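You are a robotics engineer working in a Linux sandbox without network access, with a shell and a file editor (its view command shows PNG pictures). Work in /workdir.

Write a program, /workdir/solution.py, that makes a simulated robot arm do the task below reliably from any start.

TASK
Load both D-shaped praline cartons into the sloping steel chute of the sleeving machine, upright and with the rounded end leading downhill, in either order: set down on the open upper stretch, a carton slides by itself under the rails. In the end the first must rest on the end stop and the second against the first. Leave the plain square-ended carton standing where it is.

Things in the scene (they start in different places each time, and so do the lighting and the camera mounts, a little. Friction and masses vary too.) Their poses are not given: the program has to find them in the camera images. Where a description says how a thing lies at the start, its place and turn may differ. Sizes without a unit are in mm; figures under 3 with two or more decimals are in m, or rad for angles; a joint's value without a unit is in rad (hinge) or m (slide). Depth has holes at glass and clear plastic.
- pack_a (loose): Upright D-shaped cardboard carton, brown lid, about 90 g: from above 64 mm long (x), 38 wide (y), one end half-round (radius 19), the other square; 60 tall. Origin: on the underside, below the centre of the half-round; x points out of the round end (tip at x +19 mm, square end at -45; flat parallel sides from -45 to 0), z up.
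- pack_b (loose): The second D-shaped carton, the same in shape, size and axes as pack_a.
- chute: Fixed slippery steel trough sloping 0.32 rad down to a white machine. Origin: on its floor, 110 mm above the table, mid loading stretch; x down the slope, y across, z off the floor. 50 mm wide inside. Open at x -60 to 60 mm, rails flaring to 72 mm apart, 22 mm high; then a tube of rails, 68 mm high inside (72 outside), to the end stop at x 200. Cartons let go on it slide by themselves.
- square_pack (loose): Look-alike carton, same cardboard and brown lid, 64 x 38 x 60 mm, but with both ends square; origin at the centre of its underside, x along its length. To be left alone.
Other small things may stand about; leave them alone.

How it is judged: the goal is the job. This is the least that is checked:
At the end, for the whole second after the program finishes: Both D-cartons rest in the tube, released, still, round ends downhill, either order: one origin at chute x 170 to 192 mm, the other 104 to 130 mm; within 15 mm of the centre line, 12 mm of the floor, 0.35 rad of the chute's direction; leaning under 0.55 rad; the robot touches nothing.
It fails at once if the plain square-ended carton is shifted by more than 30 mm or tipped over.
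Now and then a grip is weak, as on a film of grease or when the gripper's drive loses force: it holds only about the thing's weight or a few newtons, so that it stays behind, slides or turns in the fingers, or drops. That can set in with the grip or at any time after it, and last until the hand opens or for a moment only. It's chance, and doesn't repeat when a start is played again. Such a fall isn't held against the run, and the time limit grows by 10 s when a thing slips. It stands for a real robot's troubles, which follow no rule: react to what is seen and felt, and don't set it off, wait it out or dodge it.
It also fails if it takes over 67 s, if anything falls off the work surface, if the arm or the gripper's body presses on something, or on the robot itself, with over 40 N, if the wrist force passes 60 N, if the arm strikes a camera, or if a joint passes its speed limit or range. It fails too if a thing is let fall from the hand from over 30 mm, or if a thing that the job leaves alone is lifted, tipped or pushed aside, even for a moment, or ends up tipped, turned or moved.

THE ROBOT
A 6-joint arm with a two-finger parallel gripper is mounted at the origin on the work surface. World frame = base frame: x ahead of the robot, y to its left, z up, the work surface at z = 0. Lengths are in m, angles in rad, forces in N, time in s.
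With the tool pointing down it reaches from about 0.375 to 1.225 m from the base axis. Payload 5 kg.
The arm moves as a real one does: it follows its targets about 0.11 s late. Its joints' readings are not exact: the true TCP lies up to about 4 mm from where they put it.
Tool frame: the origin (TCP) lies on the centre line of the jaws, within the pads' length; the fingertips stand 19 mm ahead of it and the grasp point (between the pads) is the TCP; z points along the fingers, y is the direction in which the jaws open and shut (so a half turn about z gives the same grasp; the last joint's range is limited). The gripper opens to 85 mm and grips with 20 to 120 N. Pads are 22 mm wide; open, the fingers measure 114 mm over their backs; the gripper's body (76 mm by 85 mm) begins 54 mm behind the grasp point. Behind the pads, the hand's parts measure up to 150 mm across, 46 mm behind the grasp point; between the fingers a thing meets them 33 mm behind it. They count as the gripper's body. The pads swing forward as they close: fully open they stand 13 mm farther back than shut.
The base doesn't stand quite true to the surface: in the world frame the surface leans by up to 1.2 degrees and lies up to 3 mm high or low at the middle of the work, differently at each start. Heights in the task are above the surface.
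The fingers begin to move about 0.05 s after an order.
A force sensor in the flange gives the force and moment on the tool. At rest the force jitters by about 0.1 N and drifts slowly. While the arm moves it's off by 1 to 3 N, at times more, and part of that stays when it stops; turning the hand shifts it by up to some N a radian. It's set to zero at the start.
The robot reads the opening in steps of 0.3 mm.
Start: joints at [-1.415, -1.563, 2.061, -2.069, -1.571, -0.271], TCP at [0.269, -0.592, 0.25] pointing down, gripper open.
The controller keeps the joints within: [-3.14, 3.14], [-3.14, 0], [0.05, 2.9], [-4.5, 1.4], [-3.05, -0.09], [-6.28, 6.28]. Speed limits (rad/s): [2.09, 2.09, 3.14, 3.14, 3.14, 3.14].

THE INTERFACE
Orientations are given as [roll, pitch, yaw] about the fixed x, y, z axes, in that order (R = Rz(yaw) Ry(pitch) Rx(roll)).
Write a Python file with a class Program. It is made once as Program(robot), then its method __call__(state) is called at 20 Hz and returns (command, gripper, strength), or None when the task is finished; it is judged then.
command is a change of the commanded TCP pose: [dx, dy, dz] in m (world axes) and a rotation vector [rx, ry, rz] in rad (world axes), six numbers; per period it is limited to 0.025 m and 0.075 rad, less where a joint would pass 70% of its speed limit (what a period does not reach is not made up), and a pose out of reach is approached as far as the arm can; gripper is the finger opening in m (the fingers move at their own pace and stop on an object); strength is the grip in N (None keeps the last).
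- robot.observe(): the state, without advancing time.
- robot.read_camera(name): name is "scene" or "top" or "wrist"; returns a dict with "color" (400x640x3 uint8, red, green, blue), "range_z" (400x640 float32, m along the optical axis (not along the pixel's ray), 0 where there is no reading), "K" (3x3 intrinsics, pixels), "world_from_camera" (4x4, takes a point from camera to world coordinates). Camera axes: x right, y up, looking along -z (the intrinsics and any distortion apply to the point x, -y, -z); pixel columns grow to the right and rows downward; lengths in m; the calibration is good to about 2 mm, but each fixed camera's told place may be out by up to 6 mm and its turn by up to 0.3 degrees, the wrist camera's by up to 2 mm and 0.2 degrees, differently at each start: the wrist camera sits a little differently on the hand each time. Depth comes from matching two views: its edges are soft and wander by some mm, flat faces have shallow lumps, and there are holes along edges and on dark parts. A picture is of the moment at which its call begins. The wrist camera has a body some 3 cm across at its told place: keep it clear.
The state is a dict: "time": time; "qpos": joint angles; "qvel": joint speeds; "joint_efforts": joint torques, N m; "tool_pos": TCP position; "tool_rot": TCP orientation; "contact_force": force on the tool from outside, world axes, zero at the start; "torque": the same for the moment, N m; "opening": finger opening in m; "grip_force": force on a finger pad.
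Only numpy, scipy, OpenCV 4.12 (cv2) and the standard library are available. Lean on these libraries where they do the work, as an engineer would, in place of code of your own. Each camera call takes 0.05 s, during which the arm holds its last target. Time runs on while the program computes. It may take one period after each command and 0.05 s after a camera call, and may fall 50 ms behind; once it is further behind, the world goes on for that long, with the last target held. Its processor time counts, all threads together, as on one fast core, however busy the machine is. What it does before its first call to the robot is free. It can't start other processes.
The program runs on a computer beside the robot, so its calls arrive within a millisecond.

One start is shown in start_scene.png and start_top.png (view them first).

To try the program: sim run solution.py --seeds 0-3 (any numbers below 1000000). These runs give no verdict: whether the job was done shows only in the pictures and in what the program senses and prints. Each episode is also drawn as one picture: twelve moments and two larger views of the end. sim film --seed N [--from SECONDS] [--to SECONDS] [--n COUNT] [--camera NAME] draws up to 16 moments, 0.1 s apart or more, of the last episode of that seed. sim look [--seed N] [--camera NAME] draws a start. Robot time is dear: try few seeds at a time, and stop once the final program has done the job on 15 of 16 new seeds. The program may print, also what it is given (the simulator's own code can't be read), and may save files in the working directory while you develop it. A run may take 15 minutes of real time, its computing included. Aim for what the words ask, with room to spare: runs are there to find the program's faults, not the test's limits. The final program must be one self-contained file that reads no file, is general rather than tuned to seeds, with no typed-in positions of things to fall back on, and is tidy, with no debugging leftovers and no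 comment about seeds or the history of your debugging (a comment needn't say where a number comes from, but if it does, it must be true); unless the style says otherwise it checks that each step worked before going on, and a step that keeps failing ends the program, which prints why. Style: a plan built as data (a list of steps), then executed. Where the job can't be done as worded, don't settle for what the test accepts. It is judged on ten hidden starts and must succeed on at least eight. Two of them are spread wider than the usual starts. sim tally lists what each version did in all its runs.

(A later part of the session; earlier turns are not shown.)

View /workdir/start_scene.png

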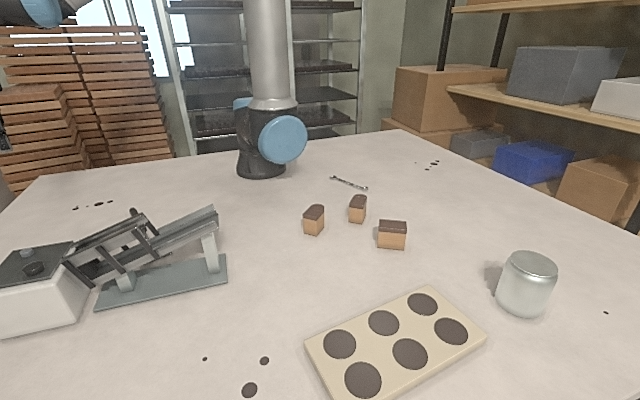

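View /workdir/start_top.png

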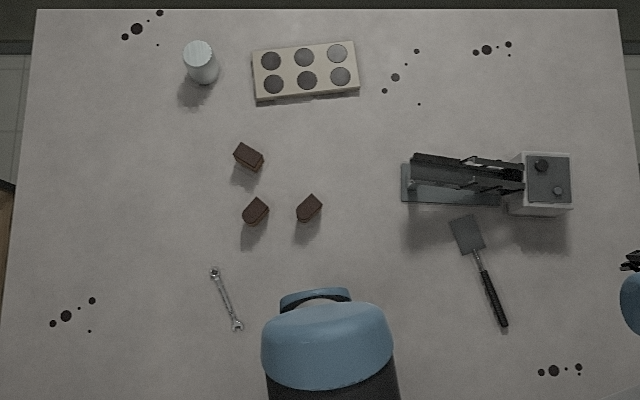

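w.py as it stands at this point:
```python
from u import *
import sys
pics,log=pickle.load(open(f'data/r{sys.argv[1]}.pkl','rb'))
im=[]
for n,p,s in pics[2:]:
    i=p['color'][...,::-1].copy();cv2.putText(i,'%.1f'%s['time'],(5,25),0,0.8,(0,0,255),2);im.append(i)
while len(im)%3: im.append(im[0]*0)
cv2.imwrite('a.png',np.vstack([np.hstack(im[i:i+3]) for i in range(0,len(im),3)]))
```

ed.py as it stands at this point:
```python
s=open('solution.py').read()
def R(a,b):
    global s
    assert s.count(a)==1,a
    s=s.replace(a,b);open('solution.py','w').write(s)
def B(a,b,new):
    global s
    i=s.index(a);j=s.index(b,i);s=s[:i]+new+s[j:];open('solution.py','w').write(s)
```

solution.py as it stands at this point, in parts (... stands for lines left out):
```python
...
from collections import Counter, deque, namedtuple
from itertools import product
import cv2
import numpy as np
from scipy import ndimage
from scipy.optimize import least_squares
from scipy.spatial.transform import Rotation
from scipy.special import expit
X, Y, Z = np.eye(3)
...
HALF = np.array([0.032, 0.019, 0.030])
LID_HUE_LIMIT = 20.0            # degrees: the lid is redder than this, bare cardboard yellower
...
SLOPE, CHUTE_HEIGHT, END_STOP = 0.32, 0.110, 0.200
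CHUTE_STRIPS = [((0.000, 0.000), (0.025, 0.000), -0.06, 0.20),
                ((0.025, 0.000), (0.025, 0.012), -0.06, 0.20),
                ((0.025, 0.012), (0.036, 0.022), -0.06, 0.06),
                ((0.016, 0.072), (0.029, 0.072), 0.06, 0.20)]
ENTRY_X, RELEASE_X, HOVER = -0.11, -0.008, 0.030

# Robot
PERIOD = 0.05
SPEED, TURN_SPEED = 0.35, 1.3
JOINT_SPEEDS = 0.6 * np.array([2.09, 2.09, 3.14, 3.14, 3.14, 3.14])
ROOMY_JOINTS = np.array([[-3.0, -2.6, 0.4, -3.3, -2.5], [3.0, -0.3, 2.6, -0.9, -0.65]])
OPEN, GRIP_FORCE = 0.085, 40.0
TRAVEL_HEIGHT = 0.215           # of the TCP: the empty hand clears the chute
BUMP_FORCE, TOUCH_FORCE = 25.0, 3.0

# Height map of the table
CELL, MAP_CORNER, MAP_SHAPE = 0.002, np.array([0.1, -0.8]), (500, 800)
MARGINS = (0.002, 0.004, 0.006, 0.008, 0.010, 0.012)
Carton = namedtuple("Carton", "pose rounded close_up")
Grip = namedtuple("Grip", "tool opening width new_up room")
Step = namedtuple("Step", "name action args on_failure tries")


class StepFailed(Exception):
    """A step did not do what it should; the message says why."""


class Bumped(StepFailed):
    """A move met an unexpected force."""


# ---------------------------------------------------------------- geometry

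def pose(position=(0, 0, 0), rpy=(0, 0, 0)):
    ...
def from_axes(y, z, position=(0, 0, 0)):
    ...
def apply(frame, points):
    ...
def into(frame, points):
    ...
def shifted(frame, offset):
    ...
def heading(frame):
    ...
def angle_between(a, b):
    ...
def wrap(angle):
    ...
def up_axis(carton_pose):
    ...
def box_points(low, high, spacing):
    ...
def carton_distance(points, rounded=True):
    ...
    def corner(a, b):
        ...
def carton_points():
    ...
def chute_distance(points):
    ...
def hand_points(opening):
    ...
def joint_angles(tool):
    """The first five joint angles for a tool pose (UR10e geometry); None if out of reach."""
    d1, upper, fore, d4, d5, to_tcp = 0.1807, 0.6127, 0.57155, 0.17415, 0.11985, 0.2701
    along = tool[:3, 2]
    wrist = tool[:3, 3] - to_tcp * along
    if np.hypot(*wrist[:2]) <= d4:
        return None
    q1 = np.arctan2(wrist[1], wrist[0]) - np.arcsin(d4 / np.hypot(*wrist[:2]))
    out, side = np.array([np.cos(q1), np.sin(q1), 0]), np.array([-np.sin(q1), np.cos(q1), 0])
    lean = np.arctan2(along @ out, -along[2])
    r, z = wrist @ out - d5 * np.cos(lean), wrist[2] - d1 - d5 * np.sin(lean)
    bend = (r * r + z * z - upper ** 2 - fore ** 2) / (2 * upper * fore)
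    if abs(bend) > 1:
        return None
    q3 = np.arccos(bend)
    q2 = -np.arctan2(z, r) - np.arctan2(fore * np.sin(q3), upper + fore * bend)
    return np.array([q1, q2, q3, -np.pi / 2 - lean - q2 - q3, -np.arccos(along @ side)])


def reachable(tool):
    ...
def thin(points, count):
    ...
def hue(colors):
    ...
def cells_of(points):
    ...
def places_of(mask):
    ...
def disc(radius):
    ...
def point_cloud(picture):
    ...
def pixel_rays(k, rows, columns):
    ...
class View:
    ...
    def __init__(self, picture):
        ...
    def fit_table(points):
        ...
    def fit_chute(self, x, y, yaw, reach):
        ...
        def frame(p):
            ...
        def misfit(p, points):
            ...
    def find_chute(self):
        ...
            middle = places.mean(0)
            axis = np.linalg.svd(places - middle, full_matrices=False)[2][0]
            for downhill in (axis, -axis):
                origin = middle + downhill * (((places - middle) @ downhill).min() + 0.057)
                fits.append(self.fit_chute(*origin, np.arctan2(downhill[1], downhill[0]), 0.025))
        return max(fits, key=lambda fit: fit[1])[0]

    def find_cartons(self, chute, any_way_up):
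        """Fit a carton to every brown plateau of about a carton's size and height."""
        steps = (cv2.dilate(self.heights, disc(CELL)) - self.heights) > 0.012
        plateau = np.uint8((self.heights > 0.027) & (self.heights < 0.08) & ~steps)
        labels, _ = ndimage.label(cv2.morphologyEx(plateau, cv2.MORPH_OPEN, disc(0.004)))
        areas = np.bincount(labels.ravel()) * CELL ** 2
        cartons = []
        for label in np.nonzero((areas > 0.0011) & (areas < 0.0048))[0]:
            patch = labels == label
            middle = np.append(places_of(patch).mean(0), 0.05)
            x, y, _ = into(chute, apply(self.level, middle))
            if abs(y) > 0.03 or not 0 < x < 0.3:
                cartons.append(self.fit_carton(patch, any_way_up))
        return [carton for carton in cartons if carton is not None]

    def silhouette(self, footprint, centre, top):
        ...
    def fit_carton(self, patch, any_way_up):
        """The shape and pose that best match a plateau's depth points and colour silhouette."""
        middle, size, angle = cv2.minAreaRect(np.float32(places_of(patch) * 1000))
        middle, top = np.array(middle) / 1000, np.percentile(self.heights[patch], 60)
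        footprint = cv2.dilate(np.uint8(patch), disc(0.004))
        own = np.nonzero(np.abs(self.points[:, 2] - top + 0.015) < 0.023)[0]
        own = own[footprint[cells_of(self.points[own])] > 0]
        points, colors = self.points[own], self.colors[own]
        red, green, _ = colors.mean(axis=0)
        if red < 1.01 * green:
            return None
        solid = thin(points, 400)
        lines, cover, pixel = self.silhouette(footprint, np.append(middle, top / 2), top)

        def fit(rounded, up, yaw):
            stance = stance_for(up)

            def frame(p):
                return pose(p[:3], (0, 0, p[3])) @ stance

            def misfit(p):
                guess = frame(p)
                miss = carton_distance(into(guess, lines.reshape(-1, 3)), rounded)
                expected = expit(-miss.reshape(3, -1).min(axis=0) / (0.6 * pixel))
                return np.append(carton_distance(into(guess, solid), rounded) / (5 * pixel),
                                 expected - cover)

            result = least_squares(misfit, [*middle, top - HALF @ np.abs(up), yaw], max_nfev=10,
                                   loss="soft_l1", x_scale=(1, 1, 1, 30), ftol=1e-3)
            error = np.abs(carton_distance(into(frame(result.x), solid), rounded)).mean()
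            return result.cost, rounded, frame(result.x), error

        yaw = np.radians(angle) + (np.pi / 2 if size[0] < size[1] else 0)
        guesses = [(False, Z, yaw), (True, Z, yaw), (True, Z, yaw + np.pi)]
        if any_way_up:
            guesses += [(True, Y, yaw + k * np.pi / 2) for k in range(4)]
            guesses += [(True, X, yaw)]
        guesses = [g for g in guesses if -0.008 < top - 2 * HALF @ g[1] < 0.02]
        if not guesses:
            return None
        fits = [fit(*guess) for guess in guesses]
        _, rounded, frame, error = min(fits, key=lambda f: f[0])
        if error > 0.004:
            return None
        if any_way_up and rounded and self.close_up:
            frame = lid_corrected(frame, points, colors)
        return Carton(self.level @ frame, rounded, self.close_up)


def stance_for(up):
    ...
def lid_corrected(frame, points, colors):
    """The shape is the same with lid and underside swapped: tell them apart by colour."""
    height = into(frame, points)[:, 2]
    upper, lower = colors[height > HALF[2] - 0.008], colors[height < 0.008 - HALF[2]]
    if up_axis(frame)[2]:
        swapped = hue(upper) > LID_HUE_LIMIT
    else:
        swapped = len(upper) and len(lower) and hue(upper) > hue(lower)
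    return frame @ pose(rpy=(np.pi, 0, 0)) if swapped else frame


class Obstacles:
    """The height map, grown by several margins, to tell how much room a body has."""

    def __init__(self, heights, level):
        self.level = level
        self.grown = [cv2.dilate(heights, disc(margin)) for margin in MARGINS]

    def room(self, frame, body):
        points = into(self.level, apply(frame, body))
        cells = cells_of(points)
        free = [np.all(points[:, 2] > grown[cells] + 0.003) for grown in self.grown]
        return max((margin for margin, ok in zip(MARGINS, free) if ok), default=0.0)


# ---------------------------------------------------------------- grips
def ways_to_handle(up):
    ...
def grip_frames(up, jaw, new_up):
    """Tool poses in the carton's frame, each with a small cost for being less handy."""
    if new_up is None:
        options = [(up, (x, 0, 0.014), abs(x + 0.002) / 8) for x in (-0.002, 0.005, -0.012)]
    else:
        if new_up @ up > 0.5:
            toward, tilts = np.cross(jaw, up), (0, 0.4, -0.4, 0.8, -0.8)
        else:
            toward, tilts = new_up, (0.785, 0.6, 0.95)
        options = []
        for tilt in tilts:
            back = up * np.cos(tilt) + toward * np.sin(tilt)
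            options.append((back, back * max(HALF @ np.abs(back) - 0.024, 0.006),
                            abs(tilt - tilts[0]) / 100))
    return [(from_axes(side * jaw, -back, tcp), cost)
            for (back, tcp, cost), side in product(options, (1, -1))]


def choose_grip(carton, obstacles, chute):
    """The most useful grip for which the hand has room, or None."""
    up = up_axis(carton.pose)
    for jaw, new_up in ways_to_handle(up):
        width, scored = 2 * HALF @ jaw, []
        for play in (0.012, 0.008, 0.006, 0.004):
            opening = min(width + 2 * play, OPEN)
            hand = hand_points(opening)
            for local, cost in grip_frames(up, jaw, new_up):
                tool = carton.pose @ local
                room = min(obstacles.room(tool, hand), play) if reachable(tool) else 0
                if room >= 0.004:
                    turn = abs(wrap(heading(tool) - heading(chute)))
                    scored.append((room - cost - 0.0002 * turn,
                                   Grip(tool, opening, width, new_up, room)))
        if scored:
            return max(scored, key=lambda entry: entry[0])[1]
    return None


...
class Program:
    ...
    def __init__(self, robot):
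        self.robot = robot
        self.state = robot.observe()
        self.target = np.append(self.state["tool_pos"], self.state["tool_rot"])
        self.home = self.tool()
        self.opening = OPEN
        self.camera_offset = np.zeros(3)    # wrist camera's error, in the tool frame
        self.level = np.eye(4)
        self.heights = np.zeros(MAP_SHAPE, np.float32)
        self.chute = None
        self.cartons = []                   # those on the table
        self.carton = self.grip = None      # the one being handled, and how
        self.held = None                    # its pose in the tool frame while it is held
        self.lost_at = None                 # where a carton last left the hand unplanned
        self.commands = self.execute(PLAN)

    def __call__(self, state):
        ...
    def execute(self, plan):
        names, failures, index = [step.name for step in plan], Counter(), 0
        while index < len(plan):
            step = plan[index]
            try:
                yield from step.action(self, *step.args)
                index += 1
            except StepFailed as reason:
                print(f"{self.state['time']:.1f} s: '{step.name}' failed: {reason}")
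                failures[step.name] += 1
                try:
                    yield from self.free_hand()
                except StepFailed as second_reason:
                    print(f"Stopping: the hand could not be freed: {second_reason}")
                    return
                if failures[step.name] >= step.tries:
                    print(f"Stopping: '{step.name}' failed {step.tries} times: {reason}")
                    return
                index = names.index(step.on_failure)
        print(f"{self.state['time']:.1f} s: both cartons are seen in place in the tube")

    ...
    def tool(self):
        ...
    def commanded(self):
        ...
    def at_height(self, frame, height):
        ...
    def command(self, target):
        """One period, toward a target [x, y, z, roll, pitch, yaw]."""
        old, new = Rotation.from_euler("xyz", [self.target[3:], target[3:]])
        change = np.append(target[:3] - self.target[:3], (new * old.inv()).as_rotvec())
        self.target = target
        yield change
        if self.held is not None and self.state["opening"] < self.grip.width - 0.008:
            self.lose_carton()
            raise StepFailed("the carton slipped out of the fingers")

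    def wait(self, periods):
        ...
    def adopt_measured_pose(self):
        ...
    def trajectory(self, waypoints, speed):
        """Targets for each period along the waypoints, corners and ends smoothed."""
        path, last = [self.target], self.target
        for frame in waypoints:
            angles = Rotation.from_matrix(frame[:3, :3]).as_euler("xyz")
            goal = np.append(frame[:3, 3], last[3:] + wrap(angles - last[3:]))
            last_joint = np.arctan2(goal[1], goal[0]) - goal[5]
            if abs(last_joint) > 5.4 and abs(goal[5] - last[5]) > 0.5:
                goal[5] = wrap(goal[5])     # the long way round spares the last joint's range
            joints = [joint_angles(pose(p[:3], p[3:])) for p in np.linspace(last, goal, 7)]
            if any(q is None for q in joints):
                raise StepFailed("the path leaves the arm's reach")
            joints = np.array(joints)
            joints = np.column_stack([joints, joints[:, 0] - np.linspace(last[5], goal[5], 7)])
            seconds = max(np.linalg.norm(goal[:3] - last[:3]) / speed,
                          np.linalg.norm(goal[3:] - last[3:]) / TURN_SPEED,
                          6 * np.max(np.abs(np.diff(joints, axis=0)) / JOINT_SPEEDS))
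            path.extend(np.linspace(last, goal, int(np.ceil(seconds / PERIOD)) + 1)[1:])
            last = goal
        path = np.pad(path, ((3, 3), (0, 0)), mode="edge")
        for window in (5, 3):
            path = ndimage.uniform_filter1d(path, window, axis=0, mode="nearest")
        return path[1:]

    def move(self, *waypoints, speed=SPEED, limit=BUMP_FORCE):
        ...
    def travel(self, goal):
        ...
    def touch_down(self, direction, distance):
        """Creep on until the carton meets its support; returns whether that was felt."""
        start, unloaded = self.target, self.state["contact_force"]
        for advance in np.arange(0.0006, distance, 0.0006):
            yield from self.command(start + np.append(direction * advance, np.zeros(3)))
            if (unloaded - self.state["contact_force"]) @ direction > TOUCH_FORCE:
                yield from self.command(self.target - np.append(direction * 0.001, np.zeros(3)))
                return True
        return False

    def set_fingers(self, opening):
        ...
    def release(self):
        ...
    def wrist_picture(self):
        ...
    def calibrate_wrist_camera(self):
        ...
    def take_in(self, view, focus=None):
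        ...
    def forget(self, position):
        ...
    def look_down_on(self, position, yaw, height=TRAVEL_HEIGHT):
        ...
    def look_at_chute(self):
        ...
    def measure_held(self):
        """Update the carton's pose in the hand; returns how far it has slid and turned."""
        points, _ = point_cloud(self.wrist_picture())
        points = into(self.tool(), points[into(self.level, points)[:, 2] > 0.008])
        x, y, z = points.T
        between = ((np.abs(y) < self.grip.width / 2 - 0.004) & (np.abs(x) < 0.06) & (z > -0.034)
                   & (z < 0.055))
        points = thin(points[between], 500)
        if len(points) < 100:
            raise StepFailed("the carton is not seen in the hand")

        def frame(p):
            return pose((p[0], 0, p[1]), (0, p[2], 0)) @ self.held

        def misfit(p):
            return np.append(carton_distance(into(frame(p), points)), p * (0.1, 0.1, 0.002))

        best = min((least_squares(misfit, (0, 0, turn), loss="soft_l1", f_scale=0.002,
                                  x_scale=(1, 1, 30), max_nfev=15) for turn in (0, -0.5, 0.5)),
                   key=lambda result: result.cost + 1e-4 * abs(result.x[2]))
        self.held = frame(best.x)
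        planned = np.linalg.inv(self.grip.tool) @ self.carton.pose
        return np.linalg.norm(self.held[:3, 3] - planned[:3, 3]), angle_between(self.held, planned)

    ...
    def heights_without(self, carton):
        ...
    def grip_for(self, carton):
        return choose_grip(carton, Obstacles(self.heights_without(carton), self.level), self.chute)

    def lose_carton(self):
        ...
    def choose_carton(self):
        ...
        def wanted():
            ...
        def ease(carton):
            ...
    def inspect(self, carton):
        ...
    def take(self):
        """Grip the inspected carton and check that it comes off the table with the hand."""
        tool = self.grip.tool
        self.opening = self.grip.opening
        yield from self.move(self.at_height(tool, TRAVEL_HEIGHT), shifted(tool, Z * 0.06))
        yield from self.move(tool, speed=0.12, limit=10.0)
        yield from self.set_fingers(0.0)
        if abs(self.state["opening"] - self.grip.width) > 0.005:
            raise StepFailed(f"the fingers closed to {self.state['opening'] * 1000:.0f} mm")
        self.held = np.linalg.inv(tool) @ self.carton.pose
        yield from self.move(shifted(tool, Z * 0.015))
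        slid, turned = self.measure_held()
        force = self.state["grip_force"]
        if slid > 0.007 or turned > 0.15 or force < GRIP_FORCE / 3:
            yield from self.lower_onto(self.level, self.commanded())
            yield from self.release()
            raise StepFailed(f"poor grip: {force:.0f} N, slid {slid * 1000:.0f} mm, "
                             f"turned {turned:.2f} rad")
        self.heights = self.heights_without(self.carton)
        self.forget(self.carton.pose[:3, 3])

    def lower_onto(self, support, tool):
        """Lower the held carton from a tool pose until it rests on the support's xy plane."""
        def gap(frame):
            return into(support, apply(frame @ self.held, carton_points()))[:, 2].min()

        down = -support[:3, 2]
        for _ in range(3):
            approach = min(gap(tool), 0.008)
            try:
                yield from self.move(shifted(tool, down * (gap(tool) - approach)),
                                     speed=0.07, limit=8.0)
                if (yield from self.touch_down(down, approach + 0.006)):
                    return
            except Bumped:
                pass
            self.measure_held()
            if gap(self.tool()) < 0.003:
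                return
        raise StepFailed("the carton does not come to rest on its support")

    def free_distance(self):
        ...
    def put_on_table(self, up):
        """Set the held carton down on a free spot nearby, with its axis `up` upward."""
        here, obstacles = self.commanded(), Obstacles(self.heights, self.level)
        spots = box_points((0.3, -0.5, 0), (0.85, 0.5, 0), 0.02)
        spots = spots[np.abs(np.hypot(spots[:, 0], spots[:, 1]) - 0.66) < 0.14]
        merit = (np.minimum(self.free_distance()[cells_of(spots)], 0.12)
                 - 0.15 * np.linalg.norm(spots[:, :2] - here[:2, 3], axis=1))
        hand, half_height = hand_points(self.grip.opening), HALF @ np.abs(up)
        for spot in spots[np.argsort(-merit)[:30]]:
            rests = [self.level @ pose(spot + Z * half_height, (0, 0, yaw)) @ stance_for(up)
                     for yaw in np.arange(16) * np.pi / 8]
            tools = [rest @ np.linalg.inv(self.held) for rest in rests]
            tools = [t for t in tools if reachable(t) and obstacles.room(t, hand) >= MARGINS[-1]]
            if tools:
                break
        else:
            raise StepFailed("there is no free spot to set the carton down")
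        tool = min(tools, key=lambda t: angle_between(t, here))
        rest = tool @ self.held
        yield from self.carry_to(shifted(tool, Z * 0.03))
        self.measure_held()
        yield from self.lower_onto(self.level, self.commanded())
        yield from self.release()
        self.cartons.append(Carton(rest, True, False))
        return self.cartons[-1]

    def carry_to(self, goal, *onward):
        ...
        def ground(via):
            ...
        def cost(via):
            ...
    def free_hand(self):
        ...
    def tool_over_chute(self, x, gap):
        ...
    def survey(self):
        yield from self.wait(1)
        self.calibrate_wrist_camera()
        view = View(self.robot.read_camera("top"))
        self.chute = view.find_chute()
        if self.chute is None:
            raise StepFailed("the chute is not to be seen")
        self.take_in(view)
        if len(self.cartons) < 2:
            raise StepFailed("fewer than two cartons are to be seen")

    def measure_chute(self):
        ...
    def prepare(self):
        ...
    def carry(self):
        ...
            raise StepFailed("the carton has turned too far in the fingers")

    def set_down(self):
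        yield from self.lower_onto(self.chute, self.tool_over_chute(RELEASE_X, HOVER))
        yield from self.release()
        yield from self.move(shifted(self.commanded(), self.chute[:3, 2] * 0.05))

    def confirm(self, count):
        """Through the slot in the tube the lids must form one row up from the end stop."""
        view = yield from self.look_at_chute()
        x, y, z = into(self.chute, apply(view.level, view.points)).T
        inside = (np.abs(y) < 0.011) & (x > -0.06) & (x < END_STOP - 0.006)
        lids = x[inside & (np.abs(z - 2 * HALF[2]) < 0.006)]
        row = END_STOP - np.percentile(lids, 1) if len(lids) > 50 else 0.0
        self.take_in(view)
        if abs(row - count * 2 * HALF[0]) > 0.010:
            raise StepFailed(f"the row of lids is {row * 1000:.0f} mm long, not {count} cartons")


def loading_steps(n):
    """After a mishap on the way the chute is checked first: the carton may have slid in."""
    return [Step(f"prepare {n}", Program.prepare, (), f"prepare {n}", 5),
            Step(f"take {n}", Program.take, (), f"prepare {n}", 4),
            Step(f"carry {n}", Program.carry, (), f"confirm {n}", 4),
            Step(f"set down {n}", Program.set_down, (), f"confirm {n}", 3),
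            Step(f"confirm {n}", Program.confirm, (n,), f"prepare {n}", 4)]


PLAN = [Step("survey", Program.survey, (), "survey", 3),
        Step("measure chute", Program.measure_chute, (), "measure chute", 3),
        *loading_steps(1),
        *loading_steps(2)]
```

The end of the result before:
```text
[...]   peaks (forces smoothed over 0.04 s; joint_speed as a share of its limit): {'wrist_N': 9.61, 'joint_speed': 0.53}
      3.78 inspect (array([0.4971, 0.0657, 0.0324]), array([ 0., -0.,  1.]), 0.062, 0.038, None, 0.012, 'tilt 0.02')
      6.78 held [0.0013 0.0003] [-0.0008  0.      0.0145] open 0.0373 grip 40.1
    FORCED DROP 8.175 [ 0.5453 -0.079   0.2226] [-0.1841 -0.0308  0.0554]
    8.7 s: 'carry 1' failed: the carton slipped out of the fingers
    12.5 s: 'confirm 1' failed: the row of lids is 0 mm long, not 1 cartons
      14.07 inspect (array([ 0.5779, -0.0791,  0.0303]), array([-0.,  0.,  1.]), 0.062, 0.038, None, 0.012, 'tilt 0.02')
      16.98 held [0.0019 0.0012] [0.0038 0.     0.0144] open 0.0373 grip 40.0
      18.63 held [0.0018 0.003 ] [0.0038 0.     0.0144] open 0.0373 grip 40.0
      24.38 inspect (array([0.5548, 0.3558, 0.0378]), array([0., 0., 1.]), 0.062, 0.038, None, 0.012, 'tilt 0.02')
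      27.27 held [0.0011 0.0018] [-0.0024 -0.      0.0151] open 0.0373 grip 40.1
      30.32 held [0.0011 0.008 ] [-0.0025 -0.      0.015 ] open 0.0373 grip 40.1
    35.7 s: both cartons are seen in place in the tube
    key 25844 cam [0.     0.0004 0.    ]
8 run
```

```bash
cd /workdir; python3 w.py 22889; python3 -c "
import cv2
a=cv2.imread('a.png');cv2.imwrite('a.png',a[800:2000])"; python3 - <<'E'
import pickle,numpy as np
np.set_printoptions(precision=3,suppress=True,linewidth=160)
for k in ('27558','22294'):
    P,l=pickle.load(open(f'data/r{k}.pkl','rb'));d=np.linalg.norm(l[4:,4:7]-l[:-4,4:7],axis=1)
    print(k);print(np.c_[l[4:][d>9][:,[0,1,2,3,7,8]],d[d>9]])
    for n,p,s in P: 
        if s['time']>24 and k=='22294':print(round(s['time'],1),s['qpos'],s['tool_rot'])
E
ls pics | tail -9
```

View /workdir/a.png

```text
27558
[[33.142  0.436  0.304  0.031  0.059 48.891 18.862]
 [33.192  0.436  0.304  0.031  0.059 49.751 27.093]
 [33.242  0.436  0.304  0.031  0.059 48.906 17.84 ]
 [33.342  0.436  0.304  0.031  0.072  0.    18.539]
 [33.392  0.436  0.304  0.031  0.079  0.    25.966]
 [33.442  0.436  0.304  0.031  0.084  0.    17.201]
 [38.35   0.442  0.306  0.029  0.063 41.966  9.616]
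 [38.55   0.442  0.306  0.029  0.063 43.68  11.166]
 [38.6    0.442  0.306  0.03   0.063 43.682 10.315]
 [38.65   0.442  0.306  0.032  0.063 43.687  9.766]
 [42.95   0.433  0.305  0.037  0.063 44.579 15.795]
 [43.     0.433  0.305  0.037  0.063 44.317  9.357]
 [43.15   0.432  0.305  0.037  0.082  0.    15.323]
 [51.975  0.613 -0.001  0.154  0.038 41.527 12.767]
 [52.025  0.613 -0.001  0.154  0.038 42.101 17.35 ]
 [52.075  0.613 -0.001  0.154  0.038 41.26   9.63 ]
 [52.175  0.613 -0.001  0.154  0.051  0.    11.789]
 [52.225  0.613 -0.001  0.154  0.058  0.    16.478]]
22294
[[19.567  0.621 -0.219  0.155  0.038 41.157  9.726]
 [19.617  0.621 -0.219  0.155  0.038 41.548 13.161]
 [19.767  0.62  -0.219  0.154  0.051  0.     9.092]
 [19.817  0.62  -0.219  0.154  0.058  0.    12.484]
 [35.992  0.59  -0.026  0.051  0.037 44.359 13.747]
 [36.042  0.59  -0.026  0.051  0.037 44.891 22.947]
 [36.092  0.59  -0.026  0.051  0.037 44.74  15.978]
 [36.192  0.59  -0.026  0.051  0.05   0.    12.969]
 [36.242  0.59  -0.026  0.051  0.058  0.    22.496]
 [36.292  0.59  -0.026  0.051  0.062  0.    15.641]
 [44.117  0.62  -0.216  0.156  0.038 41.267 10.829]
 [44.167  0.62  -0.216  0.156  0.038 41.515 13.22 ]
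 [44.317  0.62  -0.215  0.155  0.051  0.     9.925]
 [44.367  0.62  -0.215  0.155  0.058  0.    11.924]]
24.5 [-0.487 -1.72   2.054 -1.905 -1.571 -5.443] [-3.141 -0.    -1.327]
25.6 [-0.274 -1.699  2.263 -2.134 -1.571 -5.23 ] [ 3.141  0.    -1.327]
28.9 [ 0.007 -1.23   2.395 -2.86  -2.349 -4.89 ] [ 3.14  -0.786 -1.437]
34.9 [-0.356 -1.152  1.901 -1.542 -1.545  0.029] [ 3.139  0.779 -0.396]
38.0 [-0.356 -1.758  2.313 -2.122 -1.571  0.036] [ 3.142  0.003 -0.393]
40.8 [-0.34  -1.43   2.372 -2.514 -1.575  0.053] [ 3.138 -0.002 -0.392]
42.7 [-0.693 -1.411  1.995 -1.895 -1.382  0.61 ] [-3.141  0.321 -1.328]
45.8 [-0.666 -1.523  2.006 -2.052 -1.569  0.661] [-3.141  0.002 -1.327]
film_35_10.png
film_35_11.png
film_35_12.png
film_35_13.png
film_35_14.png
film_35_15.png
film_35_16.png
film_35_17.png
part_0_1.png
```

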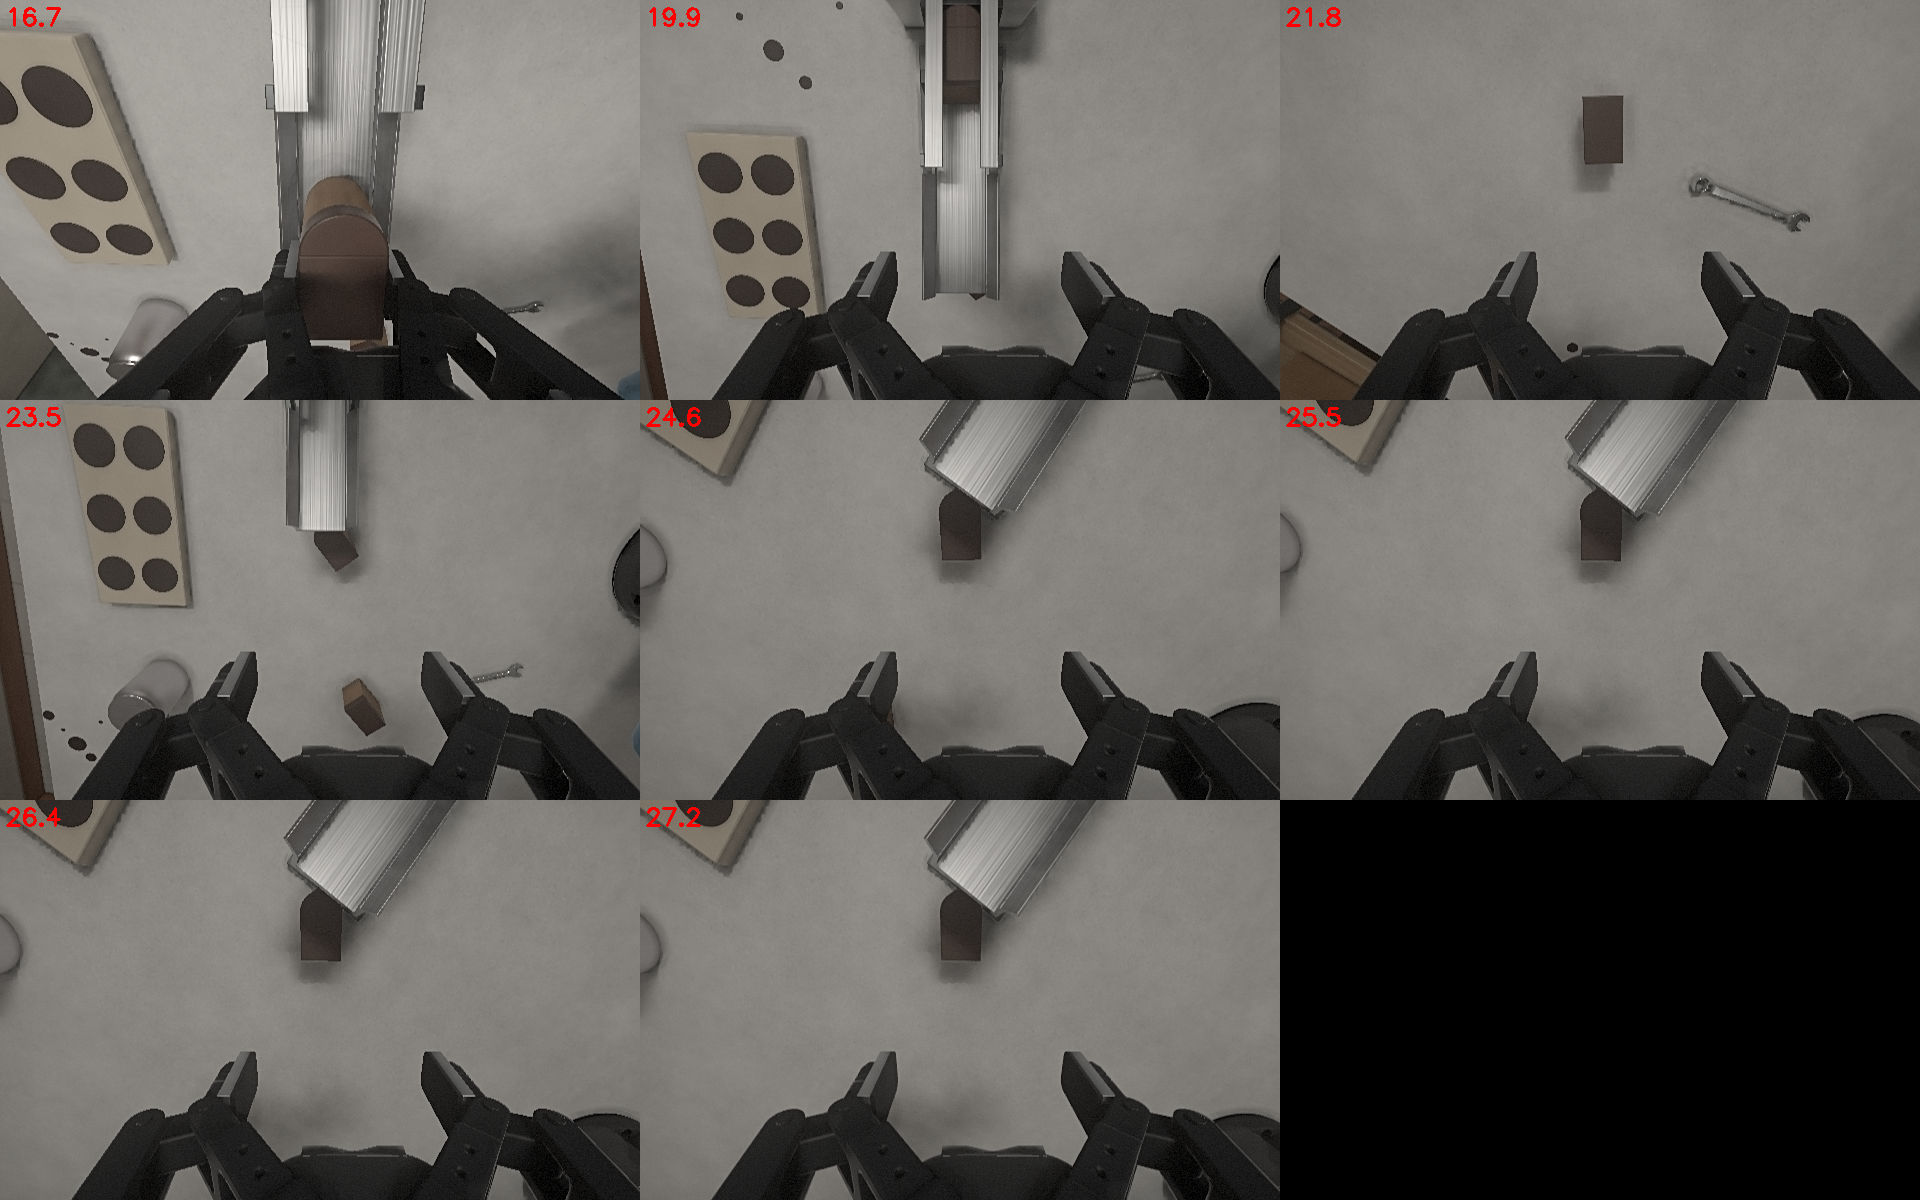

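```bash
cd /workdir; cat > t3.py <<'E'
from solution import *
import pickle
np.set_printoptions(precision=3,suppress=True,linewidth=160)
P,l=pickle.load(open('data/r22889.pkl','rb'))
v0=View(P[1][1]);ch=v0.find_chute();v=View(P[-1][1]);c=v.find_cartons(ch,True)[0]
print(into(ch,c.pose[:3,3]),c.pose[:3,3],heading(c.pose),c.rounded,up_axis(c.pose))
class F: pass
f=F();f.level=v.level;f.heights=np.where(v.heights>0.004,v.heights,0).astype(np.float32)
h=Program.heights_without(f,c);o=Obstacles(h,v.level)
for jaw,nu in ways_to_handle(Z):
  for loc,cost in grip_frames(Z,jaw,nu):
    t=c.pose@loc;hp=hand_points(2*HALF@jaw+0.008);p=into(v.level,apply(t,hp));bad=p[:,2]<o.grown[1][cells_of(p)]+.003
    print(jaw,loc[:3,2],loc[:3,3],reachable(t),joint_angles(t),o.room(t,hp),bad.sum(),hp[bad].mean(0) if bad.any() else '')
print(choose_grip(c,o,ch))
i,j=cells_of(into(v.level,c.pose[None,:3,3]));i,j=i[0],j[0]
cv2.imwrite('a.png',cv2.resize(np.hstack([cv2.applyColorMap(np.uint8(np.clip(x[i-50:i+50,j-50:j+50]*1500,0,255)),cv2.COLORMAP_TURBO) for x in (f.heights,h)]),None,fx=5,fy=5,interpolation=0))
E
python3 t3.py
```

View /workdir/a.png

```text
[-0.056 -0.017 -0.101] [0.542 0.055 0.032] -0.770718056864418 True [-0.  0.  1.]
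[0. 1. 0.] [-0. -0. -1.] [-0.002  0.     0.014] True [-0.235 -1.452  2.422 -2.531 -1.55 ] 0.0 75 [-0.026 -0.024 -0.057]
[0. 1. 0.] [-0. -0. -1.] [-0.002  0.     0.014] True [-0.235 -1.452  2.422 -2.531 -1.55 ] 0.0 77 [ 0.027  0.022 -0.058]
[0. 1. 0.] [-0. -0. -1.] [0.005 0.    0.014] True [-0.241 -1.445  2.414 -2.53  -1.55 ] 0.0 188 [-0.018 -0.025 -0.041]
[0. 1. 0.] [-0. -0. -1.] [0.005 0.    0.014] True [-0.241 -1.445  2.414 -2.53  -1.55 ] 0.0 189 [ 0.018  0.024 -0.041]
[0. 1. 0.] [-0. -0. -1.] [-0.012  0.     0.014] True [-0.224 -1.462  2.434 -2.533 -1.549] 0.0 29 [-0.035 -0.024 -0.069]
[0. 1. 0.] [-0. -0. -1.] [-0.012  0.     0.014] True [-0.224 -1.462  2.434 -2.533 -1.549] 0.0 31 [ 0.038  0.022 -0.071]
[1. 0. 0.] [-0. -0. -1.] [0.    0.    0.006] True [-0.236 -1.434  2.425 -2.552 -1.55 ] 0.0 386 [-0.004  0.043 -0.034]
[1. 0. 0.] [-0. -0. -1.] [0.    0.    0.006] True [-0.236 -1.434  2.425 -2.552 -1.55 ] 0.0 391 [ 0.005 -0.043 -0.034]
[1. 0. 0.] [-0.     0.389 -0.921] [ 0.    -0.004  0.01 ] True [-0.445 -1.462  2.583 -2.813 -1.174] 0.0 421 [ 0.     0.041 -0.035]
[1. 0. 0.] [-0.     0.389 -0.921] [ 0.    -0.004  0.01 ] True [-0.445 -1.462  2.583 -2.813 -1.174] 0.0 421 [-0.    -0.041 -0.035]
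[1. 0. 0.] [-0.    -0.389 -0.921] [0.    0.004 0.01 ] True [-0.076 -1.336  2.248 -2.214 -1.853] 0.0 255 [-0.005  0.045 -0.02 ]
[1. 0. 0.] [-0.    -0.389 -0.921] [0.    0.004 0.01 ] True [-0.076 -1.336  2.248 -2.214 -1.853] 0.0 255 [ 0.005 -0.045 -0.02 ]
[1. 0. 0.] [-0.     0.717 -0.697] [ 0.    -0.008  0.007] False [-0.665 -1.327  2.708 -3.044 -0.762] 0.0 375 [ 0.004  0.043 -0.031]
[1. 0. 0.] [-0.     0.717 -0.697] [ 0.    -0.008  0.007] False [-0.665 -1.327  2.708 -3.044 -0.762] 0.0 375 [-0.004 -0.043 -0.031]
[1. 0. 0.] [-0.    -0.717 -0.697] [0.    0.008 0.007] True [ 0.03  -1.179  2.073 -1.832 -2.075] 0.0 152 [-0.003  0.044 -0.006]
[1. 0. 0.] [-0.    -0.717 -0.697] [0.    0.008 0.007] True [ 0.03  -1.179  2.073 -1.832 -2.075] 0.0 152 [ 0.003 -0.044 -0.006]
[0. 1. 0.] [-0. -0. -1.] [0.    0.    0.006] True [-0.236 -1.434  2.425 -2.552 -1.55 ] 0.0 132 [-0.022 -0.026 -0.049]
[0. 1. 0.] [-0. -0. -1.] [0.    0.    0.006] True [-0.236 -1.434  2.425 -2.552 -1.55 ] 0.0 137 [ 0.023  0.024 -0.051]
[0. 1. 0.] [-0.389 -0.    -0.921] [0.006 0.    0.015] True [-0.329 -1.364  2.25  -2.078 -1.385] 0.0 364 [-0.011 -0.02  -0.052]
[0. 1. 0.] [-0.389 -0.    -0.921] [0.006 0.    0.015] True [-0.329 -1.364  2.25  -2.078 -1.385] 0.0 366 [ 0.011  0.02  -0.053]
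[0. 1. 0.] [ 0.389 -0.    -0.921] [-0.006  0.     0.015] True [-0.105 -1.401  2.558 -3.04  -1.792] 0.002 4 [-0.026 -0.029 -0.018]
[0. 1. 0.] [ 0.389 -0.    -0.921] [-0.006  0.     0.015] True [-0.105 -1.401  2.558 -3.04  -1.792] 0.002 4 [ 0.026  0.029 -0.018]
[0. 1. 0.] [-0.717 -0.    -0.697] [0.014 0.    0.014] True [-0.388 -1.199  2.069 -1.662 -1.286] 0.0 539 [ 0.    -0.021 -0.046]
[0. 1. 0.] [-0.717 -0.    -0.697] [0.014 0.    0.014] True [-0.388 -1.199  2.069 -1.662 -1.286] 0.0 538 [-0.     0.021 -0.046]
[0. 1. 0.] [ 0.717 -0.    -0.697] [-0.014  0.     0.014] False [ 0.052 -1.149  2.626 -3.647 -2.106] 0.008 0 
[0. 1. 0.] [ 0.717 -0.    -0.697] [-0.014  0.     0.014] False [ 0.052 -1.149  2.626 -3.647 -2.106] 0.008 0 
None
```

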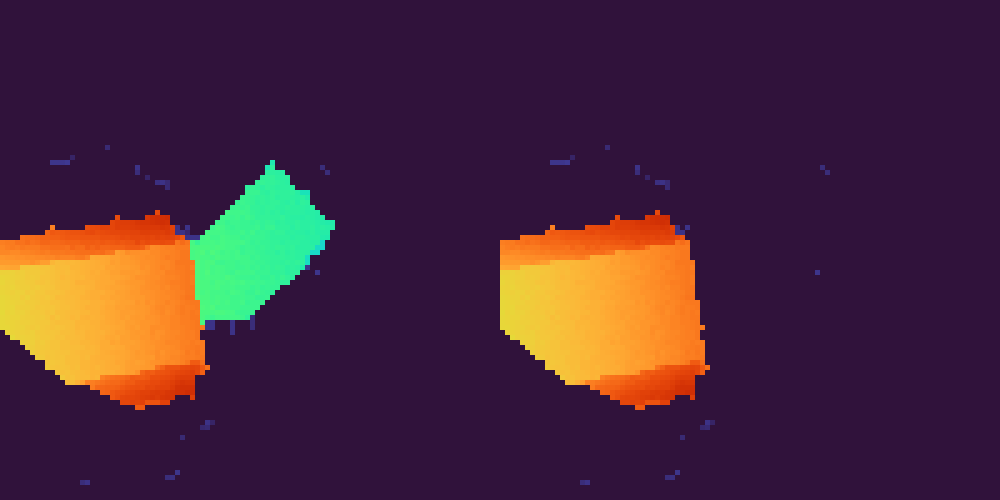

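```bash
cd /workdir; python3 - <<'E'
from ed import *
R("[3.0, -0.3, 2.6, -0.9, -0.65]","[3.0, -0.3, 2.75, -0.9, -0.65]")
B("    if new_up is None:\n        options","    return [(from_axes",'''    def stand_off(back):
        return back * max(HALF @ np.abs(back) - 0.024, 0.006)

    if new_up is None:
        options = [(up, (x, 0, 0.014), abs(x + 0.002) / 8) for x in (-0.002, 0.005, -0.012)]
    elif new_up @ up > 0.5:
        along, options = np.cross(jaw, up), []
        for tilt in (0, 0.3, -0.3, 0.55, -0.55, 0.8, -0.8):
            back = up * np.cos(tilt) + along * np.sin(tilt)
            options.append((back, stand_off(back), abs(tilt) / 100))
            if jaw[1] and up[2] and along[0] * tilt < 0:    # by the square end alone
                options.append((back, stand_off(back) - X * 0.012, abs(tilt) / 100 + 0.003))
    else:
        backs = [up * np.cos(tilt) + new_up * np.sin(tilt) for tilt in (0.785, 0.6, 0.95)]
        options = [(back, stand_off(back), cost) for back, cost in zip(backs, (0, 0.002, 0.002))]
''')
R("np.arange(0.0006, distance, 0.0006)","np.arange(0.0004, distance, 0.0004)")
R("min(gap(tool), 0.008)","min(gap(tool), 0.007)")
R('''            last_joint = np.arctan2(goal[1], goal[0]) - goal[5]
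            if abs(last_joint) > 5.4 and abs(goal[5] - last[5]) > 0.5:
''','''            wound, turn = abs(np.arctan2(goal[1], goal[0]) - goal[5]), abs(goal[5] - last[5])
            if (wound > 5.4 and turn > 0.5) or (wound > 4.0 and turn > 2.2 and self.held is None):
''')
R('''    def __init__(self, heights, level):
        self.level = level
''','''    def __init__(self, heights, level, fixed_camera):
        self.level, self.fixed_camera = level, fixed_camera
''')
R('''    def room(self, frame, body):
        points = into(self.level, apply(frame, body))
''','''    def room(self, tool, hand):
        wrist = apply(tool, -TCP_TO_WRIST * Z)
        if not reachable(tool) or np.linalg.norm((wrist - self.fixed_camera)[:2]) < 0.22:
            return 0.0
        points = into(self.level, apply(tool, hand))
''')
R("how much room a body has","how much room the hand has")
R("d4, d5, to_tcp = 0.1807, 0.6127, 0.57155, 0.17415, 0.11985, 0.2701","d4, d5 = 0.1807, 0.6127, 0.57155, 0.17415, 0.11985")
R("- to_tcp * along","- TCP_TO_WRIST * along")
R("OPEN, GRIP_FORCE =","TCP_TO_WRIST = 0.2701\nOPEN, GRIP_FORCE =")
R("play) if reachable(tool) else 0","play)")
R("if reachable(t) and obstacles.room","if obstacles.room")
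R("        return choose_grip(carton, Obstacles(self.heights_without(carton), self.level), self.chute)","        obstacles = Obstacles(self.heights_without(carton), self.level, self.fixed_camera)\n        return choose_grip(carton, obstacles, self.chute)")
R("Obstacles(self.heights, self.level)","Obstacles(self.heights, self.level, self.fixed_camera)")
R("        self.chute = None\n","        self.chute = self.fixed_camera = None\n")
R('''        view = View(self.robot.read_camera("top"))
        self.chute''','''        self.fixed_camera = self.robot.read_camera("scene")["world_from_camera"][:3, 3]
        view = View(self.robot.read_camera("top"))
        self.chute''')
R('''        if len(self.cartons) < 2:
            raise StepFailed("fewer than two cartons are to be seen")''','''        if not self.cartons:
            raise StepFailed("no carton is to be seen")''')
R('''            raise StepFailed("the carton is not seen in the hand")''','''            self.lose_carton()
            raise StepFailed("the carton is not seen in the hand")''')
R('''        self.forget(self.carton.pose[:3, 3])

''','''        self.forget(self.carton.pose[:3, 3])
        yield from self.leave_overhang()

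    def leave_overhang(self):
        """Draw the held carton out sideways if something tall is close to or over it."""
        outline = into(self.level, apply(self.carton.pose, carton_points()))
        cells = cells_of(outline)
        covered = cv2.dilate(self.heights, disc(0.008))[cells] > 0.09
        if covered.any():
            away = (outline.mean(0) - outline[covered].mean(0)) * (1, 1, 0)
            yield from self.move(shifted(self.commanded(), 0.035 * away / np.linalg.norm(away)),
                                 speed=0.1, limit=10.0)

''')
B("    def confirm(self, count):","def loading_steps",'''    def confirm(self, count):
        """Seen through the slot in the tube, the lids must form one row up from the end stop."""
        for _ in range(3):
            view = yield from self.look_at_chute()
            self.take_in(view)
            loaded = view.cartons_in_tube(self.chute)
            if loaded == count:
                return
            if loaded == count - 1:
                raise StepFailed("the carton is not in the chute")
        raise Hopeless("a carton is stuck or lies wrongly in the chute")


''')
R('''    def find_cartons(self''','''    def cartons_in_tube(self, chute):
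        """How many cartons stand in a closed row at the end stop; None for anything else."""
        x, y, z = into(chute, apply(self.level, self.points)).T
        inside = (np.abs(y) < 0.011) & (x > -0.06) & (x < END_STOP - 0.008) & (z > 0.015)
        if inside.sum() < 150:
            return 0
        row = END_STOP - np.percentile(x[inside], 2)
        count = round(row / (2 * HALF[0]))
        lids = x[inside & (np.abs(z - 2 * HALF[2]) < 0.004)]
        per_slice, _ = np.histogram(lids, 4 * max(count, 1), (END_STOP - row, END_STOP - 0.008))
        return count if abs(row - count * 2 * HALF[0]) < 0.010 and per_slice.min() > 10 else None

    def find_cartons(self''')
R('''class Bumped(''','''class Hopeless(StepFailed):
    """A failure that trying again would not mend."""


class Bumped(''')
R('''                if failures[step.name] >= step.tries:
                    print(f"Stopping: '{step.name}' failed {step.tries} times: {reason}")''','''                if failures[step.name] >= step.tries or isinstance(reason, Hopeless):
                    print(f"Stopping at '{step.name}', try {failures[step.name]}: {reason}")''')
E
sed -i 's/o=Obstacles(h,v.level)/o=Obstacles(h,v.level,np.array([1.1,-.16,.4]))/' t3.py; python3 t3.py | tail -4
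cat > t4.py <<'E'
import glob,pickle
src=open('solution.py').read().replace("        _, rounded, frame, error = min(fits","        LOG.append((middle,sorted((f[0],f[1]) for f in fits),hue(colors[points[:,2]>top-0.004]),top))\n        _, rounded, frame, error = min(fits")
LOG=[];exec(src)
np.set_printoptions(precision=3,suppress=True,linewidth=160)
for f in sorted(glob.glob('data/r*.pkl')):
    P,l=pickle.load(open(f,'rb'));P=[p for p in P if p[0]!='scene']
    ch=View(P[1][1]).find_chute();v=View(P[2][1]);ch,n=v.fit_chute(*into(v.level,ch[:3,3])[:2],heading(ch),.02);o=[];rows=[]
    for nme,p,s in P[2:]:
        if nme!='wrist' or s['opening']<0.07: continue
        v=View(p);h=into(v.level,s['tool_pos'])[2]
        if abs(h-.26)<.012:
            x,y,z=into(ch,apply(v.level,v.points)).T;m=(abs(y)<.011)&(x>-.06)&(x<.192)&(z>.015)
            k=v.cartons_in_tube(ch);lid=m&(abs(z-.06)<.004)
            rows.append((k,int(m.sum()),)+((int(200-1e3*np.percentile(x[m],2)),int(np.histogram(x[lid],4*k,(np.percentile(x[m],2),.192))[0].min()),round(float(np.median(z[lid])*1e3),1)) if k else ()))
        elif abs(h-.215)<.012:
            LOG.clear();v.find_cartons(ch,True)
            for mid,c,hu,top in LOG:
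                if np.linalg.norm(mid-v.camera[:2,3])<0.05:o.append('%s%.1f/h%d'%('D' if c[0][1] else 'S',c[1][0]/c[0][0],hu))
    print(f[6:11],n,rows,' '.join(o))
E
python3 t4.py
```

```text
Grip(tool=array([[ 0.614, -0.697,  0.371,  0.526],
       [-0.606, -0.717, -0.344,  0.069],
       [ 0.506, -0.013, -0.863,  0.048],
       [ 0.   ,  0.   ,  0.   ,  1.   ]]), opening=np.float64(0.062), width=np.float64(0.038), new_up=array([-0.,  0.,  1.]), room=0.012)
21092 4511 [(0, 0), (1, 2114, 65, 419, 60.6), (2, 3763, 127, 442, 60.6)] D1.8/h14 D1.7/h15
22294 4617 [(0, 0), (0, 0), (1, 2151, 64, 424, 60.3), (2, 3778, 126, 444, 60.3)] D2.1/h14 D1.6/h14 D2.0/h25 D2.0/h14
22479 4417 [(0, 0), (0, 0), (1, 2158, 64, 432, 60.1), (2, 3818, 125, 456, 60.1)] D2.0/h13 D2.0/h14 D2.0/h13
22877 4644 [(0, 0), (0, 0), (1, 2195, 64, 434, 60.2), (2, 3824, 125, 453, 60.2)] D1.8/h13 D1.7/h13 D2.3/h23 D2.3/h13
22889 4613 [(0, 0), (0, 0), (1, 2198, 65, 435, 60.4)] D2.0/h15 D2.2/h16 S2.4/h16 D1.3/h16 D1.3/h16 D1.2/h16 D1.2/h16
23297 4360 [(0, 0), (1, 2249, 65, 448, 60.4), (2, 3707, 126, 447, 60.4)] D2.0/h17 D2.0/h17
23655 4547 [(0, 0), (1, 2170, 64, 429, 60.3), (2, 3732, 126, 446, 60.3)] D1.9/h15 D1.7/h14
24101 4431 [(0, 0), (0, 0), (1, 2225, 65, 449, 60.4), (2, 3879, 126, 463, 60.4)] D2.4/h14 D2.5/h14 D2.6/h13 D2.3/h14
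24250 4559 [(0, 0), (1, 2162, 64, 439, 60.0), (2, 3751, 125, 450, 59.9)] D2.7/h17 D2.3/h16
24407 4554 [(0, 0), (0, 0), (1, 2146, 64, 425, 60.1), (1, 2137, 64, 431, 60.1), (2, 3695, 125, 445, 60.1)] D1.9/h11 D2.0/h12 D2.0/h13 D2.0/h12 D2.3/h12
24534 4754 [(0, 0), (0, 0), (1, 2138, 64, 428, 60.0), (2, 3748, 125, 449, 60.0)] D2.5/h17 D2.3/h16 D2.9/h16
24764 4902 [(0, 0), (0, 0), (1, 2189, 65, 429, 60.4), (2, 3791, 127, 460, 60.5)] D2.4/h17 D2.2/h17 D2.2/h17 D2.7/h25 D2.7/h17
25401 4695 [(0, 0), (1, 2163, 64, 317, 60.4), (2, 3822, 126, 311, 60.3)] D1.9/h12 D3.0/h12
25844 4857 [(0, 0), (0, 0), (1, 2152, 64, 426, 60.0), (2, 3684, 126, 440, 60.1)] D1.9/h16 D2.3/h17 D1.9/h16
26708 4512 [(0, 0), (1, 2165, 65, 325, 60.3), (2, 3744, 127, 310, 60.4)] D2.1/h14 D2.2/h12
27558 4651 [(0, 0), (0, 0), (1, 2174, 65, 438, 60.3), (2, 3902, 126, 466, 60.3)] D2.1/h16 D2.1/h15 D2.5/h26 D2.4/h25 D2.7/h15
28073 4574 [(0, 0), (0, 0), (1, 2179, 65, 431, 60.3), (2, 3762, 126, 451, 60.4)] D2.2/h13 D1.7/h13 D1.9/h13
28167 4488 [(0, 0), (1, 2159, 64, 425, 60.2), (2, 3878, 126, 468, 60.3)] S2.5/h17 D1.9/h16 D2.2/h17
```

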